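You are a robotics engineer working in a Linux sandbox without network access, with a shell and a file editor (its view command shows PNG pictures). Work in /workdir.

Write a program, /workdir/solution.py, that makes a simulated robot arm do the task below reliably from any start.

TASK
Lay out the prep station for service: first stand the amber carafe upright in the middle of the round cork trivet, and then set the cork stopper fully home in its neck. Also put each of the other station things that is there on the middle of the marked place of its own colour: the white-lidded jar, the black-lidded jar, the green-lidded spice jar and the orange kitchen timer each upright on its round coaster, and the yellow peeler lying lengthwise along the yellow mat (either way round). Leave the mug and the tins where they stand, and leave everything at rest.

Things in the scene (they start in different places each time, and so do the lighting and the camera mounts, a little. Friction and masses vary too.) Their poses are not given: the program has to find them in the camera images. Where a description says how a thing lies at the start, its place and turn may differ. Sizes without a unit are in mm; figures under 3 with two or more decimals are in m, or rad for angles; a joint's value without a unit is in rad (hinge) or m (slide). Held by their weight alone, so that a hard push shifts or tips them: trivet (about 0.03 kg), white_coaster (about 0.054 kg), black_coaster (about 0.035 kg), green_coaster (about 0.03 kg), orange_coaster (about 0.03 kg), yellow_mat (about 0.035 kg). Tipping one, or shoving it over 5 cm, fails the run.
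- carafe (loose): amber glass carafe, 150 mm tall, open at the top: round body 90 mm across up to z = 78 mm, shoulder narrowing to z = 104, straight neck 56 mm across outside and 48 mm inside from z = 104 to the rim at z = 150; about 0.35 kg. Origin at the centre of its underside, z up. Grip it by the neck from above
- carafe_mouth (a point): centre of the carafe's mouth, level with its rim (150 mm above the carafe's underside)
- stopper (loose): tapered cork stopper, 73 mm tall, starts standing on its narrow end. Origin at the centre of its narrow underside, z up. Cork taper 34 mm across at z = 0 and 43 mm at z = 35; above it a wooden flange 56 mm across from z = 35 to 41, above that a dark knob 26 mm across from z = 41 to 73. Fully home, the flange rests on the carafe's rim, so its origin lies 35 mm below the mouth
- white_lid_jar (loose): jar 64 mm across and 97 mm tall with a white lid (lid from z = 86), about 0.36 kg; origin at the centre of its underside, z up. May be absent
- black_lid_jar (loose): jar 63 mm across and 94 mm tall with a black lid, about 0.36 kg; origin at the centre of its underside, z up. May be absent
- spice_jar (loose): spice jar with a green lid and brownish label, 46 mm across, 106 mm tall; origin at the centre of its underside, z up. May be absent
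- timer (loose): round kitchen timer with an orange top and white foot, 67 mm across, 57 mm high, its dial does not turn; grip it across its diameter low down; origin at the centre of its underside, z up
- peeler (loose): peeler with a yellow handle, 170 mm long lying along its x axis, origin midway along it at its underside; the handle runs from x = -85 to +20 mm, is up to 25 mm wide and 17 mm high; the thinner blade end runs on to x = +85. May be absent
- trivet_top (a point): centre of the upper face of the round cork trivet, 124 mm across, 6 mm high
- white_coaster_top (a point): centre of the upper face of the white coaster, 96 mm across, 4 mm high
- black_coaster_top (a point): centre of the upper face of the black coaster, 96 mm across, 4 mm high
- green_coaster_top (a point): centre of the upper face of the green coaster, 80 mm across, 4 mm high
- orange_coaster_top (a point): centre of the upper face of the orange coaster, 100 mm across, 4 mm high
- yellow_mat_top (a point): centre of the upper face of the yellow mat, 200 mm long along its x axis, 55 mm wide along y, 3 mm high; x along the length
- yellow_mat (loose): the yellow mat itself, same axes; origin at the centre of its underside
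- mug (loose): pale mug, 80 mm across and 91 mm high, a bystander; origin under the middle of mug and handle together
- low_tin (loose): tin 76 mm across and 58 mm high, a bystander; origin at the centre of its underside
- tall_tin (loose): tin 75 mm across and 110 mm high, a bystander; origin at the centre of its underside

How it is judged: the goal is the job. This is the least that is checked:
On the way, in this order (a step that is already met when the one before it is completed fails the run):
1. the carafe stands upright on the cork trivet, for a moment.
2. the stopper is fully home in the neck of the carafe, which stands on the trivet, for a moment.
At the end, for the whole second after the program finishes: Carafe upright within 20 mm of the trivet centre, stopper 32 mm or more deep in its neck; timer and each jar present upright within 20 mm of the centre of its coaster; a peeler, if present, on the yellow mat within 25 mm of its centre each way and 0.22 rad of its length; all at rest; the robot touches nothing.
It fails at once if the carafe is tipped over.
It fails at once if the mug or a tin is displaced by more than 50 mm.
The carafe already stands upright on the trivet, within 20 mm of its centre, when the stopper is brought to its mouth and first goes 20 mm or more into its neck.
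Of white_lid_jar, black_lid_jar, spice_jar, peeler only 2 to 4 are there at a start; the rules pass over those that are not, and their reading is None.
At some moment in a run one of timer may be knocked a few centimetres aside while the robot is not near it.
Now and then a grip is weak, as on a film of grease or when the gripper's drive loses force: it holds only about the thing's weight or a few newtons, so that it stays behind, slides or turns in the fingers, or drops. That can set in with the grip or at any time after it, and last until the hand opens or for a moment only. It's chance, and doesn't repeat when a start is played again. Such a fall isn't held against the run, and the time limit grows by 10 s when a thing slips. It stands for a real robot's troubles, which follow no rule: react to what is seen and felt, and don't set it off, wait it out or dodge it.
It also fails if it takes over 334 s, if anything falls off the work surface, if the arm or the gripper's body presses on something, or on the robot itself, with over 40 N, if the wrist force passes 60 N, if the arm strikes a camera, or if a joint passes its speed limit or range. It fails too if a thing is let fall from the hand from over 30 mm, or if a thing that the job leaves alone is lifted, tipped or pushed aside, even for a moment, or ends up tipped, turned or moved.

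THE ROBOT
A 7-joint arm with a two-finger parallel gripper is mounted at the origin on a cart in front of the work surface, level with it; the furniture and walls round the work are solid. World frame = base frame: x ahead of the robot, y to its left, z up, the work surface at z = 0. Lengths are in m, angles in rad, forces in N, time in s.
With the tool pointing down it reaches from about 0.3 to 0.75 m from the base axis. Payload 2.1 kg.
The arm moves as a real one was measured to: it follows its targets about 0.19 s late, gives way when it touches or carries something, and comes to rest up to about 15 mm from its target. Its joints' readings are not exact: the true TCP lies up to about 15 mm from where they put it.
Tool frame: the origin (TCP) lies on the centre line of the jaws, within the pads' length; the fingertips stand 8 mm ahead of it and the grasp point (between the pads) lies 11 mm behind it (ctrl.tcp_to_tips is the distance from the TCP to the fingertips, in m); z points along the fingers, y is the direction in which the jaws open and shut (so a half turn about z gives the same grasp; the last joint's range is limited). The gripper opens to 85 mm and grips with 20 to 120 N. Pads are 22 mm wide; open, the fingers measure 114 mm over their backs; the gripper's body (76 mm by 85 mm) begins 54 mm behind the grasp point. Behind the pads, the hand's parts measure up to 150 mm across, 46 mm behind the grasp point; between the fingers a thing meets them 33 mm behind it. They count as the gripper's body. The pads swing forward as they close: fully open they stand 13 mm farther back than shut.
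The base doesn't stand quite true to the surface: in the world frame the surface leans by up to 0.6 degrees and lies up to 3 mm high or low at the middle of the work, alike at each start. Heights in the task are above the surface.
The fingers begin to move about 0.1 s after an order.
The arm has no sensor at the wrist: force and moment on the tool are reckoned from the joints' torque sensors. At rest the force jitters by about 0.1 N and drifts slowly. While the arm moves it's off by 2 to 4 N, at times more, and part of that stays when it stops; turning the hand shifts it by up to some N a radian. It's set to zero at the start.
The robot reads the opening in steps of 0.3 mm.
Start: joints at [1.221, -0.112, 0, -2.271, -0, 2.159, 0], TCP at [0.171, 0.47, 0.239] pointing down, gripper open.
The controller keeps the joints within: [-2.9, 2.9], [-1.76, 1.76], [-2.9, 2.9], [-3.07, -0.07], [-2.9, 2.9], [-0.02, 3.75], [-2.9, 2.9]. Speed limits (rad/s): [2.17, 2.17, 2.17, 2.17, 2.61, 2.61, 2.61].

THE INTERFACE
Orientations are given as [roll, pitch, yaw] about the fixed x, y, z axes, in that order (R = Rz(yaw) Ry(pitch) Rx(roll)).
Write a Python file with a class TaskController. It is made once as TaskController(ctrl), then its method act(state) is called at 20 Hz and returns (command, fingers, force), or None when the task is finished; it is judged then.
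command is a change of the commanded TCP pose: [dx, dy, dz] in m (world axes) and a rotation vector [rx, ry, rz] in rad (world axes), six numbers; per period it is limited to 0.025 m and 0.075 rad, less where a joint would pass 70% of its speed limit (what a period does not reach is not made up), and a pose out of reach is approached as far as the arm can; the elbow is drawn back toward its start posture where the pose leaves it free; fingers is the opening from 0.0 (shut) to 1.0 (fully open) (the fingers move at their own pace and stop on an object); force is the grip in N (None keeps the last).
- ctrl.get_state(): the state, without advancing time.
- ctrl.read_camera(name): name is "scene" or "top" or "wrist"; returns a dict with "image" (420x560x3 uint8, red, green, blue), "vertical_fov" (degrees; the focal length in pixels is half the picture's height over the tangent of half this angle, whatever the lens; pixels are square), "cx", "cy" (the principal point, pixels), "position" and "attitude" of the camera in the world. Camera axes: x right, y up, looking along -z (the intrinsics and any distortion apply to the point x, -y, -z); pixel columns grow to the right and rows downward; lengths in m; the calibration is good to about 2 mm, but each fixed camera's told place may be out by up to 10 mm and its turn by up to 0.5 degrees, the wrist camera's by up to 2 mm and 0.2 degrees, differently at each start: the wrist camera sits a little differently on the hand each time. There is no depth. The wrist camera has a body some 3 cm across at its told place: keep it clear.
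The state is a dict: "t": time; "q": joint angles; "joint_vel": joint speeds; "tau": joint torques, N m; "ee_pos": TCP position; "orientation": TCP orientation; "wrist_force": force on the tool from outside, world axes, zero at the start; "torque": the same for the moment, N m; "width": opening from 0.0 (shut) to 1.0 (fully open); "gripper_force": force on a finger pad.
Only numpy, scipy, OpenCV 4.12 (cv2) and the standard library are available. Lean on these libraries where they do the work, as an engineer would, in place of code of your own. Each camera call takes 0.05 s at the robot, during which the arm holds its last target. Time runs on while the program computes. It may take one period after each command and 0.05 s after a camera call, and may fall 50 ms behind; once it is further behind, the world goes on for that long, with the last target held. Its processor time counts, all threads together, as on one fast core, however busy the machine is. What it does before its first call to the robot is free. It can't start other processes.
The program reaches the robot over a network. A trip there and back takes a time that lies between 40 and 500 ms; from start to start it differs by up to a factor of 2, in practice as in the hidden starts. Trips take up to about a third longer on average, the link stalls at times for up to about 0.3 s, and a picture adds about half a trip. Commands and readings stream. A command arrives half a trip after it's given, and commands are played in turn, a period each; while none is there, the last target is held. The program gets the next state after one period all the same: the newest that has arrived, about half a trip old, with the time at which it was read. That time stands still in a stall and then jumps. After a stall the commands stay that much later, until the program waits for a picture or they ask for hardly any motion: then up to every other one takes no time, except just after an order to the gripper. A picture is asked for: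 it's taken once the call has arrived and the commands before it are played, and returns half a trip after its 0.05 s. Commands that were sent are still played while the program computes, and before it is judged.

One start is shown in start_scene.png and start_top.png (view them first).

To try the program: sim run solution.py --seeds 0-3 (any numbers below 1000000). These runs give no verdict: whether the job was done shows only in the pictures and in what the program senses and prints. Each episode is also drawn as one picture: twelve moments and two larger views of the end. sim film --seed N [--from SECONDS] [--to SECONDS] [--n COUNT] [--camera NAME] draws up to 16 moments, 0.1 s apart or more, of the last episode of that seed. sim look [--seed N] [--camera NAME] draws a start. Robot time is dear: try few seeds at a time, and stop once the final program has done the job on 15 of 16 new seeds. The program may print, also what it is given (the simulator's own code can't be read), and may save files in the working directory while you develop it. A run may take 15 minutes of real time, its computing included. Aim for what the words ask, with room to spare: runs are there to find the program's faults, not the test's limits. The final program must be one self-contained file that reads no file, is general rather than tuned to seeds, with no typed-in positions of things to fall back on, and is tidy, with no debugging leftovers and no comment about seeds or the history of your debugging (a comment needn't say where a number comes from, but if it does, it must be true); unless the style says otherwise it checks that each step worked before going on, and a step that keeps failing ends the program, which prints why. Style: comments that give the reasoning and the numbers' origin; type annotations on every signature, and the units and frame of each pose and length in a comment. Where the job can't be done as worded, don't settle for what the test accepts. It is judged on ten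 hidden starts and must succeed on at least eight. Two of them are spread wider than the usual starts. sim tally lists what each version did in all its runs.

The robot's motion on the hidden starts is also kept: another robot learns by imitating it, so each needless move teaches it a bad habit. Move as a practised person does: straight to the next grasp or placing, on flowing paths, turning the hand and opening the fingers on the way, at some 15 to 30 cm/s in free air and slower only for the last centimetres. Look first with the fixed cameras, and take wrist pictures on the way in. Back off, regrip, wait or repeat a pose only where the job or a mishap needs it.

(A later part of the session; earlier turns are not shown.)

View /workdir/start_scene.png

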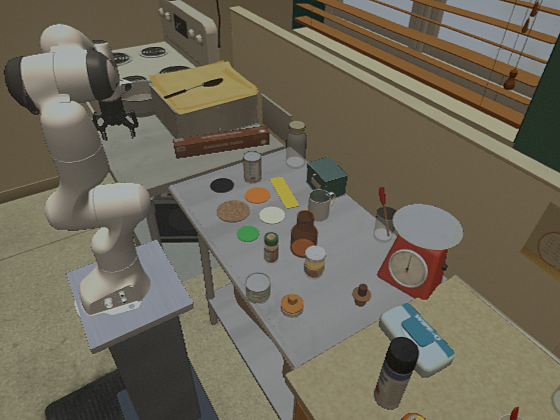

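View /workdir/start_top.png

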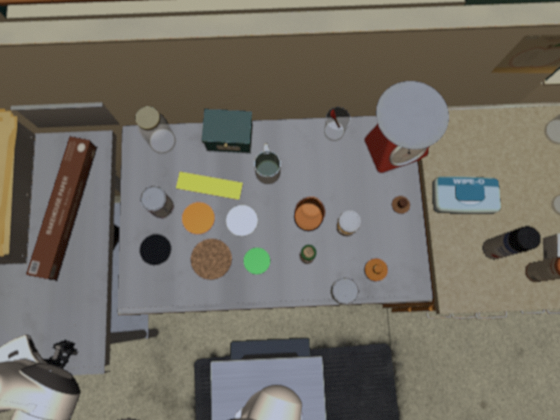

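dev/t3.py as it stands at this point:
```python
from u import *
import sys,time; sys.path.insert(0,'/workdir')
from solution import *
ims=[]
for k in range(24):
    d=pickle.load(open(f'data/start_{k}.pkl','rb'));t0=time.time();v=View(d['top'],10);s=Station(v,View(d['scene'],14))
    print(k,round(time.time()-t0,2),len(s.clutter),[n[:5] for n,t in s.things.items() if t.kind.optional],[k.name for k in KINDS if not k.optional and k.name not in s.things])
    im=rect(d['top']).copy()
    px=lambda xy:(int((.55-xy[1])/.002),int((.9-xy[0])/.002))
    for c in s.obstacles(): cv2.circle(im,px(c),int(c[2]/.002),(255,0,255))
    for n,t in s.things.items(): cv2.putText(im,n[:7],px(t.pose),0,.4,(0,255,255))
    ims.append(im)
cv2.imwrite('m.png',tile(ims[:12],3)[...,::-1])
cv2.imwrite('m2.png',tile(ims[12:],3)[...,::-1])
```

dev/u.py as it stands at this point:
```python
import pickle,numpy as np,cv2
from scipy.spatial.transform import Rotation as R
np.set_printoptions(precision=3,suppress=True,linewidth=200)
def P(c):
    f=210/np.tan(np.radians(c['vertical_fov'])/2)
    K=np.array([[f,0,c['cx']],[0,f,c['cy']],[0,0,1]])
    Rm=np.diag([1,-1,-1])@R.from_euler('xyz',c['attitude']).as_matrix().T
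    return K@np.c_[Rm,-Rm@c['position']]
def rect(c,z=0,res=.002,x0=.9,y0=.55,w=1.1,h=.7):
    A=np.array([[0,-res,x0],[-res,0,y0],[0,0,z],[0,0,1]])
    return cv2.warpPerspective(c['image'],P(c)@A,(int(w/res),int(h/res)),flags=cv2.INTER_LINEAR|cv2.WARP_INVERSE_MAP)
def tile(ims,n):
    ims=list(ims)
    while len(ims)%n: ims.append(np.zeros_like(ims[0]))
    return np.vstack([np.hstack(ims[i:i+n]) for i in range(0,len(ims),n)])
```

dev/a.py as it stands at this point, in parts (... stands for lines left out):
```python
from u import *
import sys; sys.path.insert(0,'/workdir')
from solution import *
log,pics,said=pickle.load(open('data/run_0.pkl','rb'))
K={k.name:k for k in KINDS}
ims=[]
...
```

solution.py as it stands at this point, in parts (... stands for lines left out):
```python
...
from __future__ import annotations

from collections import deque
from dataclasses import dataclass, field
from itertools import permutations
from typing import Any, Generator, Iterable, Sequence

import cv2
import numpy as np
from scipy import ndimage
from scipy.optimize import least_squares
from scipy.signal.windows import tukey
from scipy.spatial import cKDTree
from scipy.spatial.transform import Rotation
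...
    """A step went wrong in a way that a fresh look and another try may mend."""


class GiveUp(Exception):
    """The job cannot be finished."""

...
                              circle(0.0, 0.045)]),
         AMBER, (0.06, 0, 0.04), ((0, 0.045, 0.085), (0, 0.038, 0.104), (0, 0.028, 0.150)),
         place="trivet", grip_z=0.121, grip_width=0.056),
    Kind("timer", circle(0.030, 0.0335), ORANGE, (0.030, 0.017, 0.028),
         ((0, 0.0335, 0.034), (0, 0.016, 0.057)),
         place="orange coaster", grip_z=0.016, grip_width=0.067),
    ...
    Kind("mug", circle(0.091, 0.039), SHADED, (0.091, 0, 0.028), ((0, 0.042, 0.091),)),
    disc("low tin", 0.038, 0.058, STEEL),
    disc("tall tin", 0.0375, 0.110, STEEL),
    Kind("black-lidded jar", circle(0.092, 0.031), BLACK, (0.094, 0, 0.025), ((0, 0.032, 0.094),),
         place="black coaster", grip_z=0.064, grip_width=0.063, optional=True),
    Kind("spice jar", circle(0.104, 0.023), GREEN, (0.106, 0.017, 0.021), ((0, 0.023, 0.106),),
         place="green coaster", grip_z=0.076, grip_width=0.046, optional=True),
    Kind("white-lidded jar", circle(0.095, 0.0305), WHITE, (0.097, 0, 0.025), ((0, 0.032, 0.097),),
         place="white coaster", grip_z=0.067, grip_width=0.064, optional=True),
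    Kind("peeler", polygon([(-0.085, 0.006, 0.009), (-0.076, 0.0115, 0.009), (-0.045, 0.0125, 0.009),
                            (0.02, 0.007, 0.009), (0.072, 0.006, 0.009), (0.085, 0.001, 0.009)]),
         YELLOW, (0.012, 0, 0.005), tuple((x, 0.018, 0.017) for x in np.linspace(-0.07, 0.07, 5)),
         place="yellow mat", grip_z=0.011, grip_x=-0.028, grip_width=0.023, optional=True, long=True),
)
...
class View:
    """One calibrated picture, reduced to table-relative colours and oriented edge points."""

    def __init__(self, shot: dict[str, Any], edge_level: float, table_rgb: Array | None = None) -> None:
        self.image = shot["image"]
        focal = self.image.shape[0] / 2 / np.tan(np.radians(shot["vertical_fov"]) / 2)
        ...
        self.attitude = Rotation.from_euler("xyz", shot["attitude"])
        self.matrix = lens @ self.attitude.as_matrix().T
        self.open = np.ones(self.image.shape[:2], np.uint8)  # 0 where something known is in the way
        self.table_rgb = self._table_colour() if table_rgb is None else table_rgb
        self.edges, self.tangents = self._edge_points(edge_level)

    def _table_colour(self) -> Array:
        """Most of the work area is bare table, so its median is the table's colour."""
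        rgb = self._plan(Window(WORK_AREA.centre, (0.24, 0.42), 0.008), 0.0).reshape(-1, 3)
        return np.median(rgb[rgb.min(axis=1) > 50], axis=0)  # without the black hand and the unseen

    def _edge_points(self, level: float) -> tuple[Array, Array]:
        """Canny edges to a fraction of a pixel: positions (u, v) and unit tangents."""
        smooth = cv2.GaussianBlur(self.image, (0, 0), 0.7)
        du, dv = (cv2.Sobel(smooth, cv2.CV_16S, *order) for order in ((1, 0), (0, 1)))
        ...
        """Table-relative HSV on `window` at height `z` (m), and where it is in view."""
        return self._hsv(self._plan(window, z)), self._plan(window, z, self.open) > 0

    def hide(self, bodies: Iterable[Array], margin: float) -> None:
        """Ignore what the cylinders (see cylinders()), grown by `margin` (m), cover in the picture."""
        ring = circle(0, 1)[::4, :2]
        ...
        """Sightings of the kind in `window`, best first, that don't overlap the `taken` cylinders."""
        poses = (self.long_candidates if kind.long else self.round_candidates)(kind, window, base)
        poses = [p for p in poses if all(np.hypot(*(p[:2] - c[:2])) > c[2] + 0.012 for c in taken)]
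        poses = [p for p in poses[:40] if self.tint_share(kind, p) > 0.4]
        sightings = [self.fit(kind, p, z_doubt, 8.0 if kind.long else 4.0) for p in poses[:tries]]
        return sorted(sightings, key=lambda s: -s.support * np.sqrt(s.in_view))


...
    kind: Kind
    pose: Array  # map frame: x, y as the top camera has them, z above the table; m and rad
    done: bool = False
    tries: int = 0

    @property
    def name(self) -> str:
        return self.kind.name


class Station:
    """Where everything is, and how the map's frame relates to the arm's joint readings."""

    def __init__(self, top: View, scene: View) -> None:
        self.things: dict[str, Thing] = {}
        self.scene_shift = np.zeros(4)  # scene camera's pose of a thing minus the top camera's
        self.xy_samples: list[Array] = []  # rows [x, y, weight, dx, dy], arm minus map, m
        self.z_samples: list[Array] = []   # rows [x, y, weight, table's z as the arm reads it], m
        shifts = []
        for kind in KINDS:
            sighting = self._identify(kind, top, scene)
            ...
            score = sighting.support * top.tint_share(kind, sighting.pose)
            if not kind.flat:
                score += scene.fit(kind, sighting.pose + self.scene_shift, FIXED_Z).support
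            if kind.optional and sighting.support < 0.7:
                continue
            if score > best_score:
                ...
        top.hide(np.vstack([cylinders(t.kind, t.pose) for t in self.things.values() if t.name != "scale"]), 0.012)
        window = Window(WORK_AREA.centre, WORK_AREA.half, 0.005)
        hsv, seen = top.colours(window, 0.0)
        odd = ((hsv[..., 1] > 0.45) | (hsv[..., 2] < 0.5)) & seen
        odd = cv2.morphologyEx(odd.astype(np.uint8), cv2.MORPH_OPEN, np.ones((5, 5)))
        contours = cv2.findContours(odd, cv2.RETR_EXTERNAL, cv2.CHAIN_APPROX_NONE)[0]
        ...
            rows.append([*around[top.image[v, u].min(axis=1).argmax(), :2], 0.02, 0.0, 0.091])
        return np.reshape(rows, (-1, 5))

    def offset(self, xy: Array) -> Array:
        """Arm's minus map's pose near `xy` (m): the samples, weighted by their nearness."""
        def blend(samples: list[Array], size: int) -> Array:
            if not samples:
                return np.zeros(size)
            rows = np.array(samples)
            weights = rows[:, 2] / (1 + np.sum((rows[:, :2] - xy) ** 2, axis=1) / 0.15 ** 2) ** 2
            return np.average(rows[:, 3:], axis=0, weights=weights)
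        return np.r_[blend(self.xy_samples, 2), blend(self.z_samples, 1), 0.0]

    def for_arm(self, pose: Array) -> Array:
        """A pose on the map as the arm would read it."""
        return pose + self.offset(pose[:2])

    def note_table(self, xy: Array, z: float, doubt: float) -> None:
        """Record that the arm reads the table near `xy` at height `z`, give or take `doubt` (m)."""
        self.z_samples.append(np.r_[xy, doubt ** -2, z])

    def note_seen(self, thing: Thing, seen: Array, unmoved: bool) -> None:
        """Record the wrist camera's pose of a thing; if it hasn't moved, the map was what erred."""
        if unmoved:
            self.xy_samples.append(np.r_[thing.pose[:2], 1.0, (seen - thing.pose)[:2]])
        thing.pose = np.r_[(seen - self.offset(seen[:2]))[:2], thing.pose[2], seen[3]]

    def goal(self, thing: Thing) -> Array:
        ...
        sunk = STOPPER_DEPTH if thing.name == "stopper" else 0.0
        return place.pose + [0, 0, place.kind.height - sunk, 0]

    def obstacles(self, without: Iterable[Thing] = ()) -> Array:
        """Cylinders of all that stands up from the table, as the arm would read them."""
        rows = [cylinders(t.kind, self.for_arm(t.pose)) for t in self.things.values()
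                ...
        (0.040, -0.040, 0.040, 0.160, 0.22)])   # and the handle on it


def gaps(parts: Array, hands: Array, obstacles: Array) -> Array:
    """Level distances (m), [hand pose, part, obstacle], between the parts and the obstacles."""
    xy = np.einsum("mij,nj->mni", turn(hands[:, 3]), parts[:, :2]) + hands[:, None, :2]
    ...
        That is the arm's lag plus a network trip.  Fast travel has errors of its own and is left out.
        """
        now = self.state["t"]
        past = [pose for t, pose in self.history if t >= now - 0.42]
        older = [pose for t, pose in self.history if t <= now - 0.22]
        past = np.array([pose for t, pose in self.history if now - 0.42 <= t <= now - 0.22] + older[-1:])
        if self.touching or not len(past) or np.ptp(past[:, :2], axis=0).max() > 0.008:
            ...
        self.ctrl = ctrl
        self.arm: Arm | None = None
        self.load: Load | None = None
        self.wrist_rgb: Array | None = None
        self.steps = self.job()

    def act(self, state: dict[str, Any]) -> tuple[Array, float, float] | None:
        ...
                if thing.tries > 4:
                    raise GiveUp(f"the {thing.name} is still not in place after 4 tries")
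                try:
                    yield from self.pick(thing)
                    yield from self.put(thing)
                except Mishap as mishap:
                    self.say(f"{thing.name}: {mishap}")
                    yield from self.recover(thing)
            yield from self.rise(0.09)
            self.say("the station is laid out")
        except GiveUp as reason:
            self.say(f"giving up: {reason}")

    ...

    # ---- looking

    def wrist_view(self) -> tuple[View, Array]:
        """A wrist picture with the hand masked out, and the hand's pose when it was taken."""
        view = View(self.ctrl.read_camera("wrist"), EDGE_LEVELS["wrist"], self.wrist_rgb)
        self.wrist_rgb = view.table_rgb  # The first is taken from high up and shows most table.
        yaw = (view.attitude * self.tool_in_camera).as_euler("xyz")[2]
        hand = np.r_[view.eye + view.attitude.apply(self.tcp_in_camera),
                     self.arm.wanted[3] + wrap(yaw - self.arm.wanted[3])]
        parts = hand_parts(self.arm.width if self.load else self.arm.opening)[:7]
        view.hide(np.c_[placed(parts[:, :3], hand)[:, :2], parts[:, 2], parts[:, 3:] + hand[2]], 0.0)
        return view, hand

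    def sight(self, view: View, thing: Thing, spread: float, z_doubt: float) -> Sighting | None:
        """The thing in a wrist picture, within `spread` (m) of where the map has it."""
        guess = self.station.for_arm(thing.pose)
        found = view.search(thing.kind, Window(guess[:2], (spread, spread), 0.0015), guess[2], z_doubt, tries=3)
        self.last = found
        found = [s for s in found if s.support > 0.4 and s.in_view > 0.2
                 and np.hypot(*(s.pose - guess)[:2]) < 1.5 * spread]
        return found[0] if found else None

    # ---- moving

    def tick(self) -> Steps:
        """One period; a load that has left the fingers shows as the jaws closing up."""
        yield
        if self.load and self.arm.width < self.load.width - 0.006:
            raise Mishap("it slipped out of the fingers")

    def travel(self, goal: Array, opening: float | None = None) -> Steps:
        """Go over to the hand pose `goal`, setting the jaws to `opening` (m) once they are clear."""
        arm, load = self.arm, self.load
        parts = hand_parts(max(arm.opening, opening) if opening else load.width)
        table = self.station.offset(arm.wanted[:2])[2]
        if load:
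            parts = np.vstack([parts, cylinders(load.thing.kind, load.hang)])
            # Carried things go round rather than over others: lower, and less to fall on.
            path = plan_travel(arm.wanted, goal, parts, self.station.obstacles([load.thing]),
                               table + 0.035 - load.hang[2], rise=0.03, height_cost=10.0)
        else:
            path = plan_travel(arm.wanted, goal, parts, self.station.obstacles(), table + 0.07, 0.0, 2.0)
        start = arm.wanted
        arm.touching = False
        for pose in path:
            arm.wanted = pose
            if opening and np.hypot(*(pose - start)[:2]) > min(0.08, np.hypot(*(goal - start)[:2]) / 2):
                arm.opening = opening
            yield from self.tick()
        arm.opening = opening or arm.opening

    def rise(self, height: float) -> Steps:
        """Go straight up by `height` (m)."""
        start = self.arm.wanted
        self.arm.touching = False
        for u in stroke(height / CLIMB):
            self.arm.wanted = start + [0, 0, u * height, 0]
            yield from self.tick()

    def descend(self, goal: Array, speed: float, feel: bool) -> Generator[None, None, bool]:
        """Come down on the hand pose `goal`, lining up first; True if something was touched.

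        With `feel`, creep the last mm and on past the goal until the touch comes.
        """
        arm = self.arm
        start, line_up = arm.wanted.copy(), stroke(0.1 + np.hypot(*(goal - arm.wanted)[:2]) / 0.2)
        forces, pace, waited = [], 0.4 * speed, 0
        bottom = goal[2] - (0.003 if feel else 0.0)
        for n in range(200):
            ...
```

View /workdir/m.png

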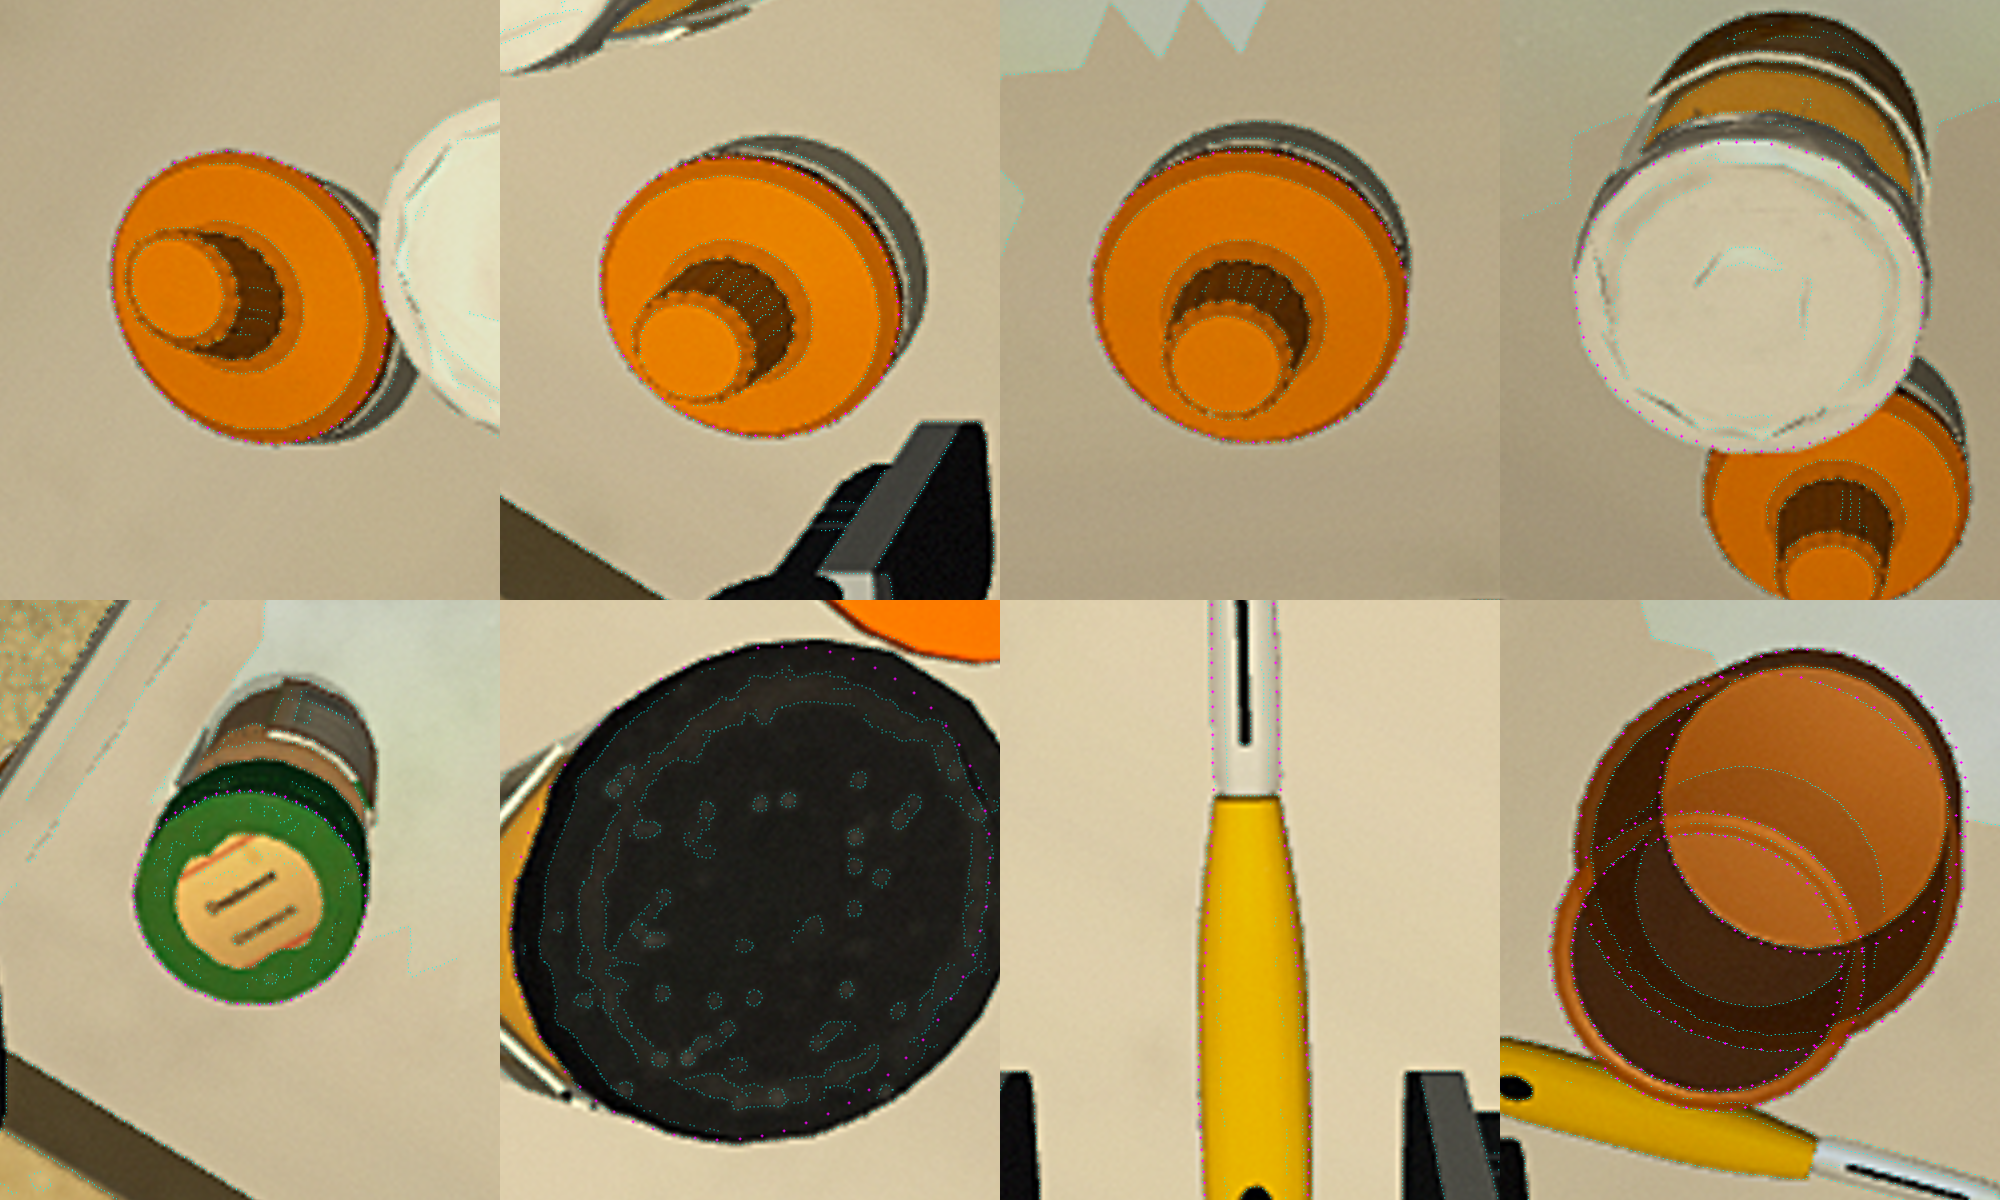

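```bash
cd /workdir; python3 - <<'E'
import re
s=open('solution.py').read()
def rep(a,b,n=1):
    global s
    assert s.count(a)>=1,a
    s=s.replace(a,b)
def between(a,b,new):
    global s
    i=s.index(a);j=s.index(b,i) if b else len(s)
    s=s[:i]+new+s[j:]
rep('from scipy.optimize import least_squares\n','')
rep('dataclass, field','dataclass')
rep('Kind("spice jar", circle(0.104, 0.023), GREEN, (0.106, 0.017, 0.021), ((0, 0.023, 0.106),),',
    'Kind("spice jar", np.vstack([circle(0.105, 0.0225), circle(0.106, 0.014)]), GREEN,\n         (0.106, 0.017, 0.021), ((0, 0.023, 0.106),),')
rep('Kind("black-lidded jar", circle(0.092, 0.031), BLACK, (0.094, 0, 0.025), ((0, 0.032, 0.094),),',
    'Kind("black-lidded jar", np.vstack([circle(0.092, 0.031), circle(0.083, 0.0315)]), BLACK,\n         (0.094, 0, 0.025), ((0, 0.032, 0.094),),')
rep('Kind("timer", circle(0.030, 0.0335), ORANGE, (0.030, 0.017, 0.028),','Kind("timer", np.vstack([circle(0.030, 0.0335), circle(0.057, 0.0115)]), ORANGE, (0.030, 0.017, 0.028),')
rep('tuple((x, 0.018, 0.017) for x in np.linspace(-0.07, 0.07, 5))','tuple((x, 0.013, 0.017) for x in np.linspace(-0.075, 0.075, 9))')
rep('if kind.optional and sighting.support < 0.7:','if kind.optional and sighting.support < 0.5:')
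rep('(hsv[..., 2] < 0.5)','(hsv[..., 2] < 0.55)')
rep('''    def __init__(self, shot: dict[str, Any], edge_level: float, table_rgb: Array | None = None) -> None:''','''    def __init__(self, shot: dict[str, Any], edge_level: float) -> None:''')
rep('self._table_colour() if table_rgb is None else table_rgb','self._table_colour()')
between('    def _table_colour','    def _edge_points','''    def _table_colour(self) -> Array:
        """The table is the commonest pale thing in the work area.  Exposure differs in every picture."""
        rgb = self._plan(Window(WORK_AREA.centre, (0.24, 0.42), 0.008), 0.0).reshape(-1, 3)
        pale = rgb[(rgb.min(axis=1) > 50) & (rgb.min(axis=1) > 0.5 * rgb.max(axis=1))]
        return np.median(pale, axis=0) if len(pale) else np.full(3, 150.0)

''')
between('    def hide(self','    def sees','''    def hide_hull(self, corners: Array) -> None:
        """Ignore what the convex body with these corners (world frame, m) covers in the picture."""
        pixels = np.clip(self.project(corners), -1e4, 1e4).astype(np.int32)
        cv2.fillConvexPoly(self.open, cv2.convexHull(pixels), 0)

    def hide(self, bodies: Iterable[Array], margin: float) -> None:
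        """Ignore what the cylinders (see cylinders()), grown by `margin` (m), cover in the picture."""
        ring = circle(0, 1)[::4, :3]
        for x, y, radius, bottom, top in bodies:
            self.hide_hull(np.vstack([ring * (radius + margin) + [x, y, z] for z in (bottom, top + margin)]))

''')
rep('''        poses = [p for p in poses[:40] if self.tint_share(kind, p) > 0.4]
        sightings = [self.fit(kind, p, z_doubt, 8.0 if kind.long else 4.0) for p in poses[:tries]]
''','''        likely = islice((p for p in poses[:40] if self.tint_share(kind, p) > 0.35), tries)
        sightings = [self.fit(kind, p, z_doubt, 8.0 if kind.long else 4.0) for p in likely]
''')
rep('import permutations','import islice, permutations')
rep('''class Station:
''','''class Field:
    """A smooth quantity over the table, learnt from samples: Gaussian-process regression.

    It is taken to be a constant within `level` (m), plus a slope of some 1.5 %, plus 1.5 mm of ripple.
    """

    def __init__(self, level: float) -> None:
        self.level = level
        self.samples = np.zeros((0, 4))  # rows [x, y, value, doubt], m
        self.weights = np.zeros(0)

    def _kernel(self, a: Array, b: Array) -> Array:
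        a, b = a - WORK_AREA.centre, b - WORK_AREA.centre
        ripple = np.exp(-0.5 * np.sum((a[:, None] - b) ** 2, axis=2) / 0.15 ** 2)
        return self.level ** 2 + 0.015 ** 2 * a @ b.T + 0.0015 ** 2 * ripple

    def add(self, xy: Array, value: float, doubt: float) -> None:
        self.samples = np.vstack([self.samples, [xy[0], xy[1], value, doubt]])
        spots, values, doubts = self.samples[:, :2], self.samples[:, 2], self.samples[:, 3]
        self.weights = np.linalg.solve(self._kernel(spots, spots) + np.diag(doubts ** 2), values)

    def __call__(self, xy: Array) -> float:
        return float(self._kernel(xy[None, :2], self.samples[:, :2])[0] @ self.weights)


class Station:
''')
between('        self.xy_samples: list','        shifts = []','''        # The arm's x, y, z of a point on the table minus the map's; the task bounds them by 2 to 3 cm.
        self.fields = (Field(0.02), Field(0.02), Field(0.01))
''')
between('    def offset(self','    def for_arm','''    def offset(self, xy: Array) -> Array:
        """The arm's pose minus the map's, near `xy` (m)."""
        return np.r_[[field(xy) for field in self.fields], 0.0]

''')
rep('self.z_samples.append(np.r_[xy, doubt ** -2, z])','self.fields[2].add(xy, z, doubt)')
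rep('''            self.xy_samples.append(np.r_[thing.pose[:2], 1.0, (seen - thing.pose)[:2]])
''','''            for axis in (0, 1):
                self.fields[axis].add(thing.pose, seen[axis] - thing.pose[axis], 0.002)
''')
rep('thing.pose[2], seen[3]]','thing.pose[2], seen[3] * thing.kind.long]')
rep('''    tries: int = 0
''','''    tries: int = 0
    disturbed: bool = False  # It has moved since the survey, so its pose says nothing of the map's error.
    spread: float = 0.035    # how far from `pose` to look for it, m
''')
rep('''    def obstacles(self''','''    def in_place(self, thing: Thing) -> bool:
        """Whether it is on the middle of its place, with a third of the allowance to spare."""
        goal = self.goal(thing)
        if thing.kind.long:
            along, across = turn(-goal[3]) @ (thing.pose - goal)[:2]
            return abs(along) < 0.017 and abs(across) < 0.013 and abs(wrap(thing.pose[3] - goal[3], np.pi)) < 0.15
        return np.hypot(*(thing.pose - goal)[:2]) < 0.013 and abs(thing.pose[2] - goal[2]) < 0.01

    def standing(self, without: Thing) -> list[Array]:
        """Cylinders (map frame) of the other things that stand on the table, where this one can't be."""
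        return [c for t in self.things.values() if not t.kind.flat and t.kind.height > 0.02
                and t is not without and t.name != "scale" for c in cylinders(t.kind, t.pose)]

    def obstacles(self''')
rep('''def gaps(parts''','''def hand_hulls(opening: float) -> list[Array]:
    """Corners (m, about the TCP, for yaw 0) of the convex pieces that block the wrist camera's view."""
    half, back = opening / 2, 0.013 * (opening / OPENING) ** 2  # The pads swing back as they open.

    def slab(x: float, inner: float, outer: float, z: float) -> list[tuple[float, float, float]]:
        return [(sx, y, z) for sx in (-x, x) for y in (inner, outer)]

    pad = slab(0.013, half - 0.002, half + 0.016, back - 0.010) + slab(0.013, half - 0.002, half + 0.016, back + 0.036)
    links = slab(0.021, half - 0.002, half + 0.035, back + 0.030) + slab(0.021, 0.008, 0.08, 0.08)
    body = slab(0.016, -0.045, 0.045, 0.062) + slab(0.040, -0.08, 0.08, 0.095) + slab(-0.06, -0.08, 0.08, 0.11)[:2]
    return [np.array(piece) * [1, side, 1] for piece in (pad, links) for side in (1, -1)] + [np.array(body)]


def arm_bodies(joints: Array) -> Array:
    """Cylinders (see cylinders()) enclosing the arm and the hand at these joint angles (rad)."""
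    # Modified Denavit-Hartenberg rows (a, twist, d) of this arm, the last reaching to the fingers.
    links = ((0, 0, 0.333), (0, -1, 0), (0, 1, 0.316), (0.0825, 1, 0), (-0.0825, -1, 0.384), (0, 1, 0), (0.088, 1, 0.24))
    frame, spine = Rotation.identity(), [np.zeros(3)]
    for (a, twist, d), angle in zip(links, joints):
        spine.append(spine[-1] + frame.apply([a, 0, 0]))
        frame = frame * Rotation.from_euler("XZ", [twist * np.pi / 2, angle])
        spine += [spine[-1] + frame.apply([0, 0, u * d]) for u in (0.25, 0.5, 0.75, 1) if d]
    x, y, z = np.transpose(spine)
    return np.c_[x, y, np.full(len(x), 0.095), z - 0.04, z + 0.07]


def gaps(parts''')
rep('''        past = [pose for t, pose in self.history if t >= now - 0.42]
''','')
rep('''        self.wrist_rgb: Array | None = None
''','')
between('''                try:
                    yield from self.pick(thing)''','        except GiveUp','''                try:
                    if (yield from self.pick(thing)):
                        yield from self.put(thing)
                except Mishap as mishap:
                    self.say(f"{thing.name}: {mishap}")
                    yield from self.recover(thing)
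                if self.next_thing() is None:
                    yield from self.withdraw(thing)
            self.say("the station is laid out")
''')
between('    def wrist_view','    # ---- moving\n','''    def wrist_view(self) -> tuple[View, Array]:
        """A wrist picture with the hand masked out, and the hand's pose when it was taken."""
        view = View(self.ctrl.read_camera("wrist"), EDGE_LEVELS["wrist"])
        tool = view.attitude * self.tool_in_camera
        tcp = view.eye + view.attitude.apply(self.tcp_in_camera)
        for piece in hand_hulls(self.load.width if self.load else self.arm.opening):
            view.hide_hull(tcp + tool.apply(piece * [1, -1, -1]))
        return view, np.r_[tcp, self.arm.wanted[3] + wrap(tool.as_euler("xyz")[2] - self.arm.wanted[3])]

    def sight(self, view: View, thing: Thing, spread: float, z_doubt: float) -> Sighting | None:
        """The thing in a wrist picture, within `spread` (m) of where the map has it."""
        guess = self.station.for_arm(thing.pose)
        if thing.name == "yellow mat":  # The peeler in the hand cuts its yellow patch in two.
            found = [view.fit(thing.kind, guess, z_doubt, reach=14.0)]
        else:
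            window = Window(guess[:2], (spread, spread), 0.0015 if spread < 0.05 else 0.002)
            found = view.search(thing.kind, window, guess[2], z_doubt, tries=4 if thing.kind.long else 2)
        self.last = found
        return next((s for s in found if s.support > 0.4 and s.in_view > 0.2
                     and np.hypot(*(s.pose - guess)[:2]) < 1.5 * spread), None)

    def sight_in_hand(self, view: View, expected: Array, kind: Kind) -> Sighting | None:
        """The thing between the fingers: at the pose `expected`, or slid down from there."""
        best = None
        for slide in (0.0, -0.006, 0.006, -0.014, -0.022, -0.03):  # m
            sighting = view.fit(kind, expected + [0, 0, slide, 0], 0.01, reach=10.0)
            if best is None or sighting.support > best.support + 0.05:
                best = sighting
            if best.support > 0.6:
                break
        self.say(f"hand {(best.pose - expected) * 1e3} sup {best.support:.2f} vis {best.in_view:.2f}")
        return best if best.support > 0.35 else None

    def glance(self, camera: str, busy: Thing | None) -> list[Thing]:
        """Check with a fixed camera that the things, other than `busy`, are where the map has them.

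        Returns those that it saw.
        """
        station = self.station
        view = View(self.ctrl.read_camera(camera), EDGE_LEVELS[camera])
        view.hide(arm_bodies(self.arm.state["q"]), 0.0)
        shift = station.scene_shift * (camera == "scene")
        seen = []
        for thing in station.things.values():
            if thing is busy or not (thing.done or thing.name == "timer"):
                continue
            sighting = view.fit(thing.kind, thing.pose + shift, FIXED_Z)
            first = sighting
            if sighting.in_view > 0.2 and sighting.support < 0.65:
                window = Window((thing.pose + shift)[:2], (0.08, 0.08), 0.002)
                taken = [] if thing.name in ("carafe", "stopper") else station.standing(thing)
                others = view.search(thing.kind, window, thing.pose[2], FIXED_Z, taken, tries=2)
                sighting = max([sighting] + others, key=lambda s: s.support * np.sqrt(s.in_view))
            moved = np.hypot(*(sighting.pose - shift - thing.pose)[:2])
            self.say(f"   glance {camera} {thing.name} {first.support:.2f} {sighting.support:.2f} vis {sighting.in_view:.2f} moved {moved * 1e3:.1f}") if sighting.in_view > 0.5 and (first.support < 0.65 or moved > 0.005) else None
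            if sighting.in_view < 0.7 or sighting.support < 0.5:
                continue
            seen.append(thing)
            if moved > 0.008 and sighting.support > 0.7:
                self.say(f"the {thing.name} has moved by {1000 * moved:.0f} mm")
                thing.pose, thing.disturbed = sighting.pose - shift, True
                thing.done = thing.done and station.in_place(thing)
        return seen

''')
rep('''            raise Mishap("it slipped out of the fingers")''','''            raise Mishap("it slipped in the fingers")''')
rep('rise=0.03,','rise=0.035,')
between('    def descend(',None,'''    def brake(self) -> Steps:
        """Run the motion out smoothly."""
        step = self.arm.history[-1][1] - self.arm.history[-2][1]
        for share in (0.75, 0.5, 0.25, 0.0):
            self.arm.wanted = self.arm.wanted + share * step * [1, 1, step[2] > 0, 1]
            yield

    def descend(self, goal: Array, speed: float, entry: float, slack: float,
                feel: bool) -> Generator[None, None, bool]:
        """Come down on the hand pose `goal` at `speed` (m/s); True if something was touched.

        From `entry` (m) above the goal there is only `slack` (m) to either side, so it slows down
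        above that until it has lined up.  With `feel` it creeps on past the goal until it touches.
        """
        arm = self.arm
        start = arm.wanted.copy()
        line_up = stroke(0.08 + max(np.hypot(*(goal - start)[:2]) / 0.2, abs(goal[3] - start[3]) / TURN_RATE))
        forces, pace, waited, before = [], 0.4 * speed, 0, arm.state
        bottom = goal[2] - (0.005 if feel else 0.0)
        for n in range(240):
            above = arm.wanted[2] - goal[2]
            aside = np.hypot(*(arm.pose - goal)[:2])
            free = above - (0.006 if feel else 0.002)
            if aside > slack and above > entry - 0.002 and n < 40:
                free = above - entry - 0.004
            limit = np.sqrt(CREEP ** 2 + 2 * 0.35 * free) if free > 0 else CREEP * (above < entry - 0.002 or aside <= slack or n >= 40)
            pace = min(pace + 0.6 * PERIOD, speed, limit)
            z = max(arm.wanted[2] - pace * PERIOD, bottom)
            arm.wanted = start + (goal - start) * line_up[min(n, len(line_up) - 1)]
            arm.wanted[2] = z
            yield from self.tick()
            if arm.state["t"] == before["t"]:
                continue  # The link has stalled: no news.
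            sinking = (before["ee_pos"][2] - arm.pose[2]) / (arm.state["t"] - before["t"])
            before = arm.state
            height = arm.pose[2] - goal[2]
            arm.touching = feel and height < 0.012
            # The force is off by a few N while the arm moves, so judge by its rise, and by the stop.
            forces.append(arm.state["wrist_force"][2])
            push = min(forces[-2:]) - np.median(forces[:12])
            if len(forces) > 4 and (push > 9.0 or push > (2.5 if arm.touching else 4.5) and sinking < 0.012):
                arm.touching = True
                return True
            waited = waited + 1 if arm.wanted[2] <= bottom else 0
            if not feel and waited and (height < 0.008 and aside < 0.005 or waited > 16):
                return False
            if feel and waited > 5:
                if bottom < goal[2] - 0.01:
                    return False
                bottom = goal[2] - 0.03
        return False

    def ease_off(self) -> Steps:
        """Stop pressing: bring the wanted height back to where the touch held the hand."""
        excess = self.arm.pose[2] - self.arm.wanted[2]
        for _ in range(2):
            self.arm.wanted = self.arm.wanted + [0, 0, max(excess, 0) / 2, 0]
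            yield

    # ---- the steps

    def pick(self, thing: Thing) -> Generator[None, None, bool]:
        """Grip the thing; False if a close look shows that it is in place already."""
        arm, station, kind = self.arm, self.station, thing.kind
        jaws = self.jaws(kind)
        expected = station.for_arm(thing.pose)
        hand = self.best_hand(self.grasps(kind, expected), jaws, thing)
        # Look from high enough to see all of it and to line up before the fingers get there.
        hover = max(kind.height + 0.06, 0.115, 2 * thing.spread)
        yield from self.travel(np.r_[hand[:2], expected[2] + hover, hand[3]], jaws)
        view, _ = self.wrist_view()
        sighting = self.sight(view, thing, thing.spread, 0.005)
        if sighting is None:
            sighting = self.sight(view, thing, 0.11, 0.005)
            thing.disturbed = True
        if sighting is None:
            raise Lost("it is not where it was seen")
        seen = sighting.pose
        self.say(f"see {thing.name} {(seen - expected) * 1e3} sup {sighting.support:.2f} vis {sighting.in_view:.2f} gap {self.gap:.3f} Z look {seen[:2] * 1e3} {(seen[2] - thing.pose[2]) * 1e3:.1f}")
        station.note_seen(thing, seen, unmoved=not thing.disturbed and thing.name != "timer")
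        station.note_table(seen[:2], seen[2] - thing.pose[2], 0.005)
        thing.spread = Thing.spread
        if station.in_place(thing):
            thing.done = True
            return False
        seen = np.r_[seen[:2], station.for_arm(thing.pose)[2], seen[3]]
        if np.hypot(*(seen - expected)[:2]) > 0.03 or kind.long and abs(wrap(seen[3] - hand[3], np.pi)) > 0.3:
            # It has been moved: what stands round it, and how to hold the hand, must be weighed anew.
            hand = self.best_hand(self.grasps(kind, seen), jaws, thing)
            yield from self.travel(np.r_[hand[:2], seen[2] + kind.height + 0.04, hand[3]], jaws)
        yaw = hand[3] + (wrap(seen[3] - hand[3], np.pi) if kind.long else 0.0)
        hand = np.r_[placed(np.array([kind.grip_x, 0, kind.grip_z]), seen), yaw]
        thing.disturbed = True
        touched = yield from self.descend(hand, 0.16, kind.height - kind.grip_z + 0.006, 0.008, feel=False)
        if touched:
            yield from self.ease_off()
            if arm.pose[2] - hand[2] > 0.009:
                raise Mishap("the hand met something on the way down")

        arm.opening, arm.force = 0.0, 60.0
        yield
        arm.touching = True
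        self.glance("top", thing)  # The fingers take as long to close as the picture takes.
        widths = []
        while len(widths) < 3 or widths[-1] > jaws - 0.004 and len(widths) < 12 or widths[-2] - widths[-1] > 0.0007:
            yield
            widths.append(arm.width)
        self.say(f"gripped w {arm.width * 1e3:.1f} err {(arm.pose - hand) * 1e3} f {arm.state['gripper_force']:.0f} {touched}")
        if abs(arm.width - kind.grip_width) > 0.008:
            raise Mishap(f"the jaws closed to {1000 * arm.width:.0f} mm, not on it")
        # The jaws centre it between them, so only its offset along the pads remains.
        along = (turn(-yaw) @ (seen - arm.pose)[:2])[0]
        reversed_ = kind.long and abs(wrap(seen[3] - yaw)) > np.pi / 2
        self.load = Load(thing, np.r_[along, 0, seen[2] - arm.pose[2], np.pi * reversed_], arm.width)
        return True

    def put(self, thing: Thing) -> Steps:
        arm, station, kind, load = self.arm, self.station, thing.kind, self.load
        place = station.things[kind.place]
        gripped_at = arm.pose
        goal = station.for_arm(station.goal(thing))
        bearing = np.arctan2(goal[1], goal[0])
        turns = wrap(goal[3] - bearing + np.array([0, np.pi])) if kind.long else np.linspace(-2.1, 2.1, 43)
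        hand = self.best_hand(np.array([load.hand_for(goal, bearing + a) for a in turns if abs(a) < 2.5]),
                              self.jaws(kind), thing)
        entry = STOPPER_DEPTH + 0.004 if thing.name == "stopper" else 0.008
        yield from self.travel(hand + [0, 0, entry + 0.045, 0])

        view, now = self.wrist_view()
        held = self.sight_in_hand(view, load.pose(now), kind)
        if held is not None:
            hang = np.r_[turn(-now[3]) @ (held.pose - now)[:2], (held.pose - now)[2:]]
            if abs(hang[2] - load.hang[2]) < 0.008:  # It hasn't slid, so this tells where the table was.
                station.note_table(gripped_at[:2], gripped_at[2] + hang[2] - thing.pose[2], 0.002)
                self.say(f"Z hang {gripped_at[:2] * 1e3} {(gripped_at[2] + hang[2] - thing.pose[2]) * 1e3:.1f}")
            load.hang = np.r_[hang[:3], hang[3] if kind.long else 0.0]
        view.hide(cylinders(kind, load.pose(now)), 0.002)
        expected = station.for_arm(place.pose)
        sighting = self.sight(view, place, 0.022, 0.003)
        if sighting is not None:
            self.say(f"see {place.name} {(sighting.pose - expected) * 1e3} sup {sighting.support:.2f} vis {sighting.in_view:.2f} gap {self.gap:.3f}")
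            station.note_seen(place, sighting.pose, unmoved=place.kind.flat)
        else:
            self.say(f"unseen {place.name} {self.last}")
        goal = station.for_arm(station.goal(thing))
        yaw = hand[3] + (wrap(goal[3] - load.hang[3] - hand[3], np.pi) if kind.long else 0.0)
        hand = load.hand_for(goal, yaw)
        tight = thing.name == "stopper"
        touched = yield from self.descend(hand, 0.09 if tight else 0.13, entry, 0.0045 if tight else 0.009, feel=True)
        left = load.pose(arm.pose)
        self.say(f"touch {touched} err {(arm.pose - hand) * 1e3} Z touch {goal[:2] * 1e3} {(left[2] - station.goal(thing)[2]) * 1e3:.1f}")
        yield from self.ease_off()
        if not touched or left[2] - goal[2] > 0.015:
            raise GiveUp("no touch")
        if held is not None:
            station.note_table(goal[:2], left[2] - station.goal(thing)[2], 0.002)
        self.load, arm.opening = None, self.jaws(kind)
        yield
        self.glance("top", thing)  # The fingers open meanwhile.
        view, now = self.wrist_view()
        check = self.sight_in_hand(view, left, kind)
        thing.pose = station.goal(thing)
        station.note_seen(thing, left if check is None else check.pose, unmoved=False)
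        thing.done = check is not None and station.in_place(thing)
        self.say(f"placed {thing.name} {(thing.pose - station.goal(thing)) * 1e3} {thing.done}")

    def withdraw(self, last: Thing) -> Steps:
        """Lift the hand clear of the last thing, and check everything once more."""
        yield from self.rise(last.kind.height - last.kind.grip_z + 0.05)
        seen = self.glance("top", None) + self.glance("scene", None) + [last]
        if self.station.things["timer"] not in seen:  # It may have been knocked: go and see.
            self.station.things["timer"].done = False

    def recover(self, thing: Thing) -> Steps:
        if self.load:
            thing.pose = np.r_[(self.load.pose(self.arm.pose) - self.station.offset(self.arm.pose[:2]))[:2], 0.0, self.load.pose(self.arm.pose)[3] * thing.kind.long]
            thing.spread = 0.09
            self.say(f"slip at {self.arm.pose * 1e3}")
            self.load = None
            yield from self.brake()
        self.arm.opening = self.jaws(thing.kind)
        yield from self.rise(0.03)
        for name in ("wrist", "top", "scene"):
            self.ctrl.read_camera(name)
''')
rep('''class GiveUp(''','''class Lost(Mishap):
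    """A thing is not to be seen where the map has it."""


class GiveUp(''')
open('solution.py','w').write(s)
E
cat > dev/mk.sh <<'E'
cat /workdir/solution.py /workdir/dev/wrap.py > /workdir/dev/dbg.py
E
sh dev/mk.sh; python3 dev/t3.py | awk '{printf "%s; ", $0}'; cat > dev/a.py <<'E'
from u import *
import sys; sys.path.insert(0,'/workdir')
from solution import *
log,pics,said=pickle.load(open('data/run_0.pkl','rb'))
st=log[0]['st'];w=pics[2];tool=R.from_euler('xyz',st['orientation']);cam=R.from_euler('xyz',w['attitude'])
tic=cam.inv().apply(st['ee_pos']-w['position']);tc=cam.inv()*tool
ims=[]
for i,wd in ((3,.077),(4,.055),(7,.024),(10,.044),(17,.0615),(28,.02),(30,.085)):
    v=View(pics[i],14);tcp=v.eye+v.attitude.apply(tic)
    for p in hand_hulls(wd): v.hide_hull(tcp+(v.attitude*tc).apply(p*[1,-1,-1]))
    im=v.image.copy();im[...,2]=np.where(v.open,im[...,2],im[...,2]//2+120);ims.append(im)
for i in (14,32):
    v=View(pics[i],14);v.hide(arm_bodies(log[pics[i]['k']]['st']['q']),0)
    im=v.image.copy();im[...,2]=np.where(v.open,im[...,2],im[...,2]//2+120);ims.append(im)
cv2.imwrite('m.png',tile(ims,3)[...,::-1])
E
python3 dev/a.py
```

View /workdir/m.png

```text
0 1.0 102 ['black', 'white'] []; 1 0.97 115 ['black', 'spice', 'white', 'peele'] []; 2 1.0 152 ['black', 'spice', 'white', 'peele'] []; 3 0.95 130 ['black', 'spice', 'white'] []; 4 0.96 113 ['black', 'white'] []; 5 0.97 133 ['black', 'white', 'peele'] []; 6 0.9 94 ['spice', 'peele'] []; 7 0.94 121 ['black', 'peele'] []; 8 0.94 132 ['black', 'spice', 'white'] []; 9 0.91 126 ['black', 'white'] []; 10 0.99 80 ['black', 'spice', 'white', 'peele'] []; 11 0.95 142 ['black', 'spice', 'white', 'peele'] []; 12 0.92 133 ['black', 'spice', 'white', 'peele'] []; 13 0.92 84 ['black', 'white', 'peele'] []; 14 0.92 105 ['black', 'white'] []; 15 0.96 110 ['black', 'spice', 'white', 'peele'] []; 16 0.95 155 ['black', 'white', 'peele'] []; 17 0.94 100 ['black', 'spice', 'white', 'peele'] []; 18 0.96 120 ['black', 'spice',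 'white', 'peele'] []; 19 0.97 113 ['black', 'spice', 'white', 'peele'] []; 20 0.85 55 ['black', 'white'] []; 21 0.84 104 ['black', 'spice', 'white'] []; 22 0.85 118 ['black', 'spice', 'white', 'peele'] []; 23 0.84 111 ['black', 'spice', 'peele'] [];
```

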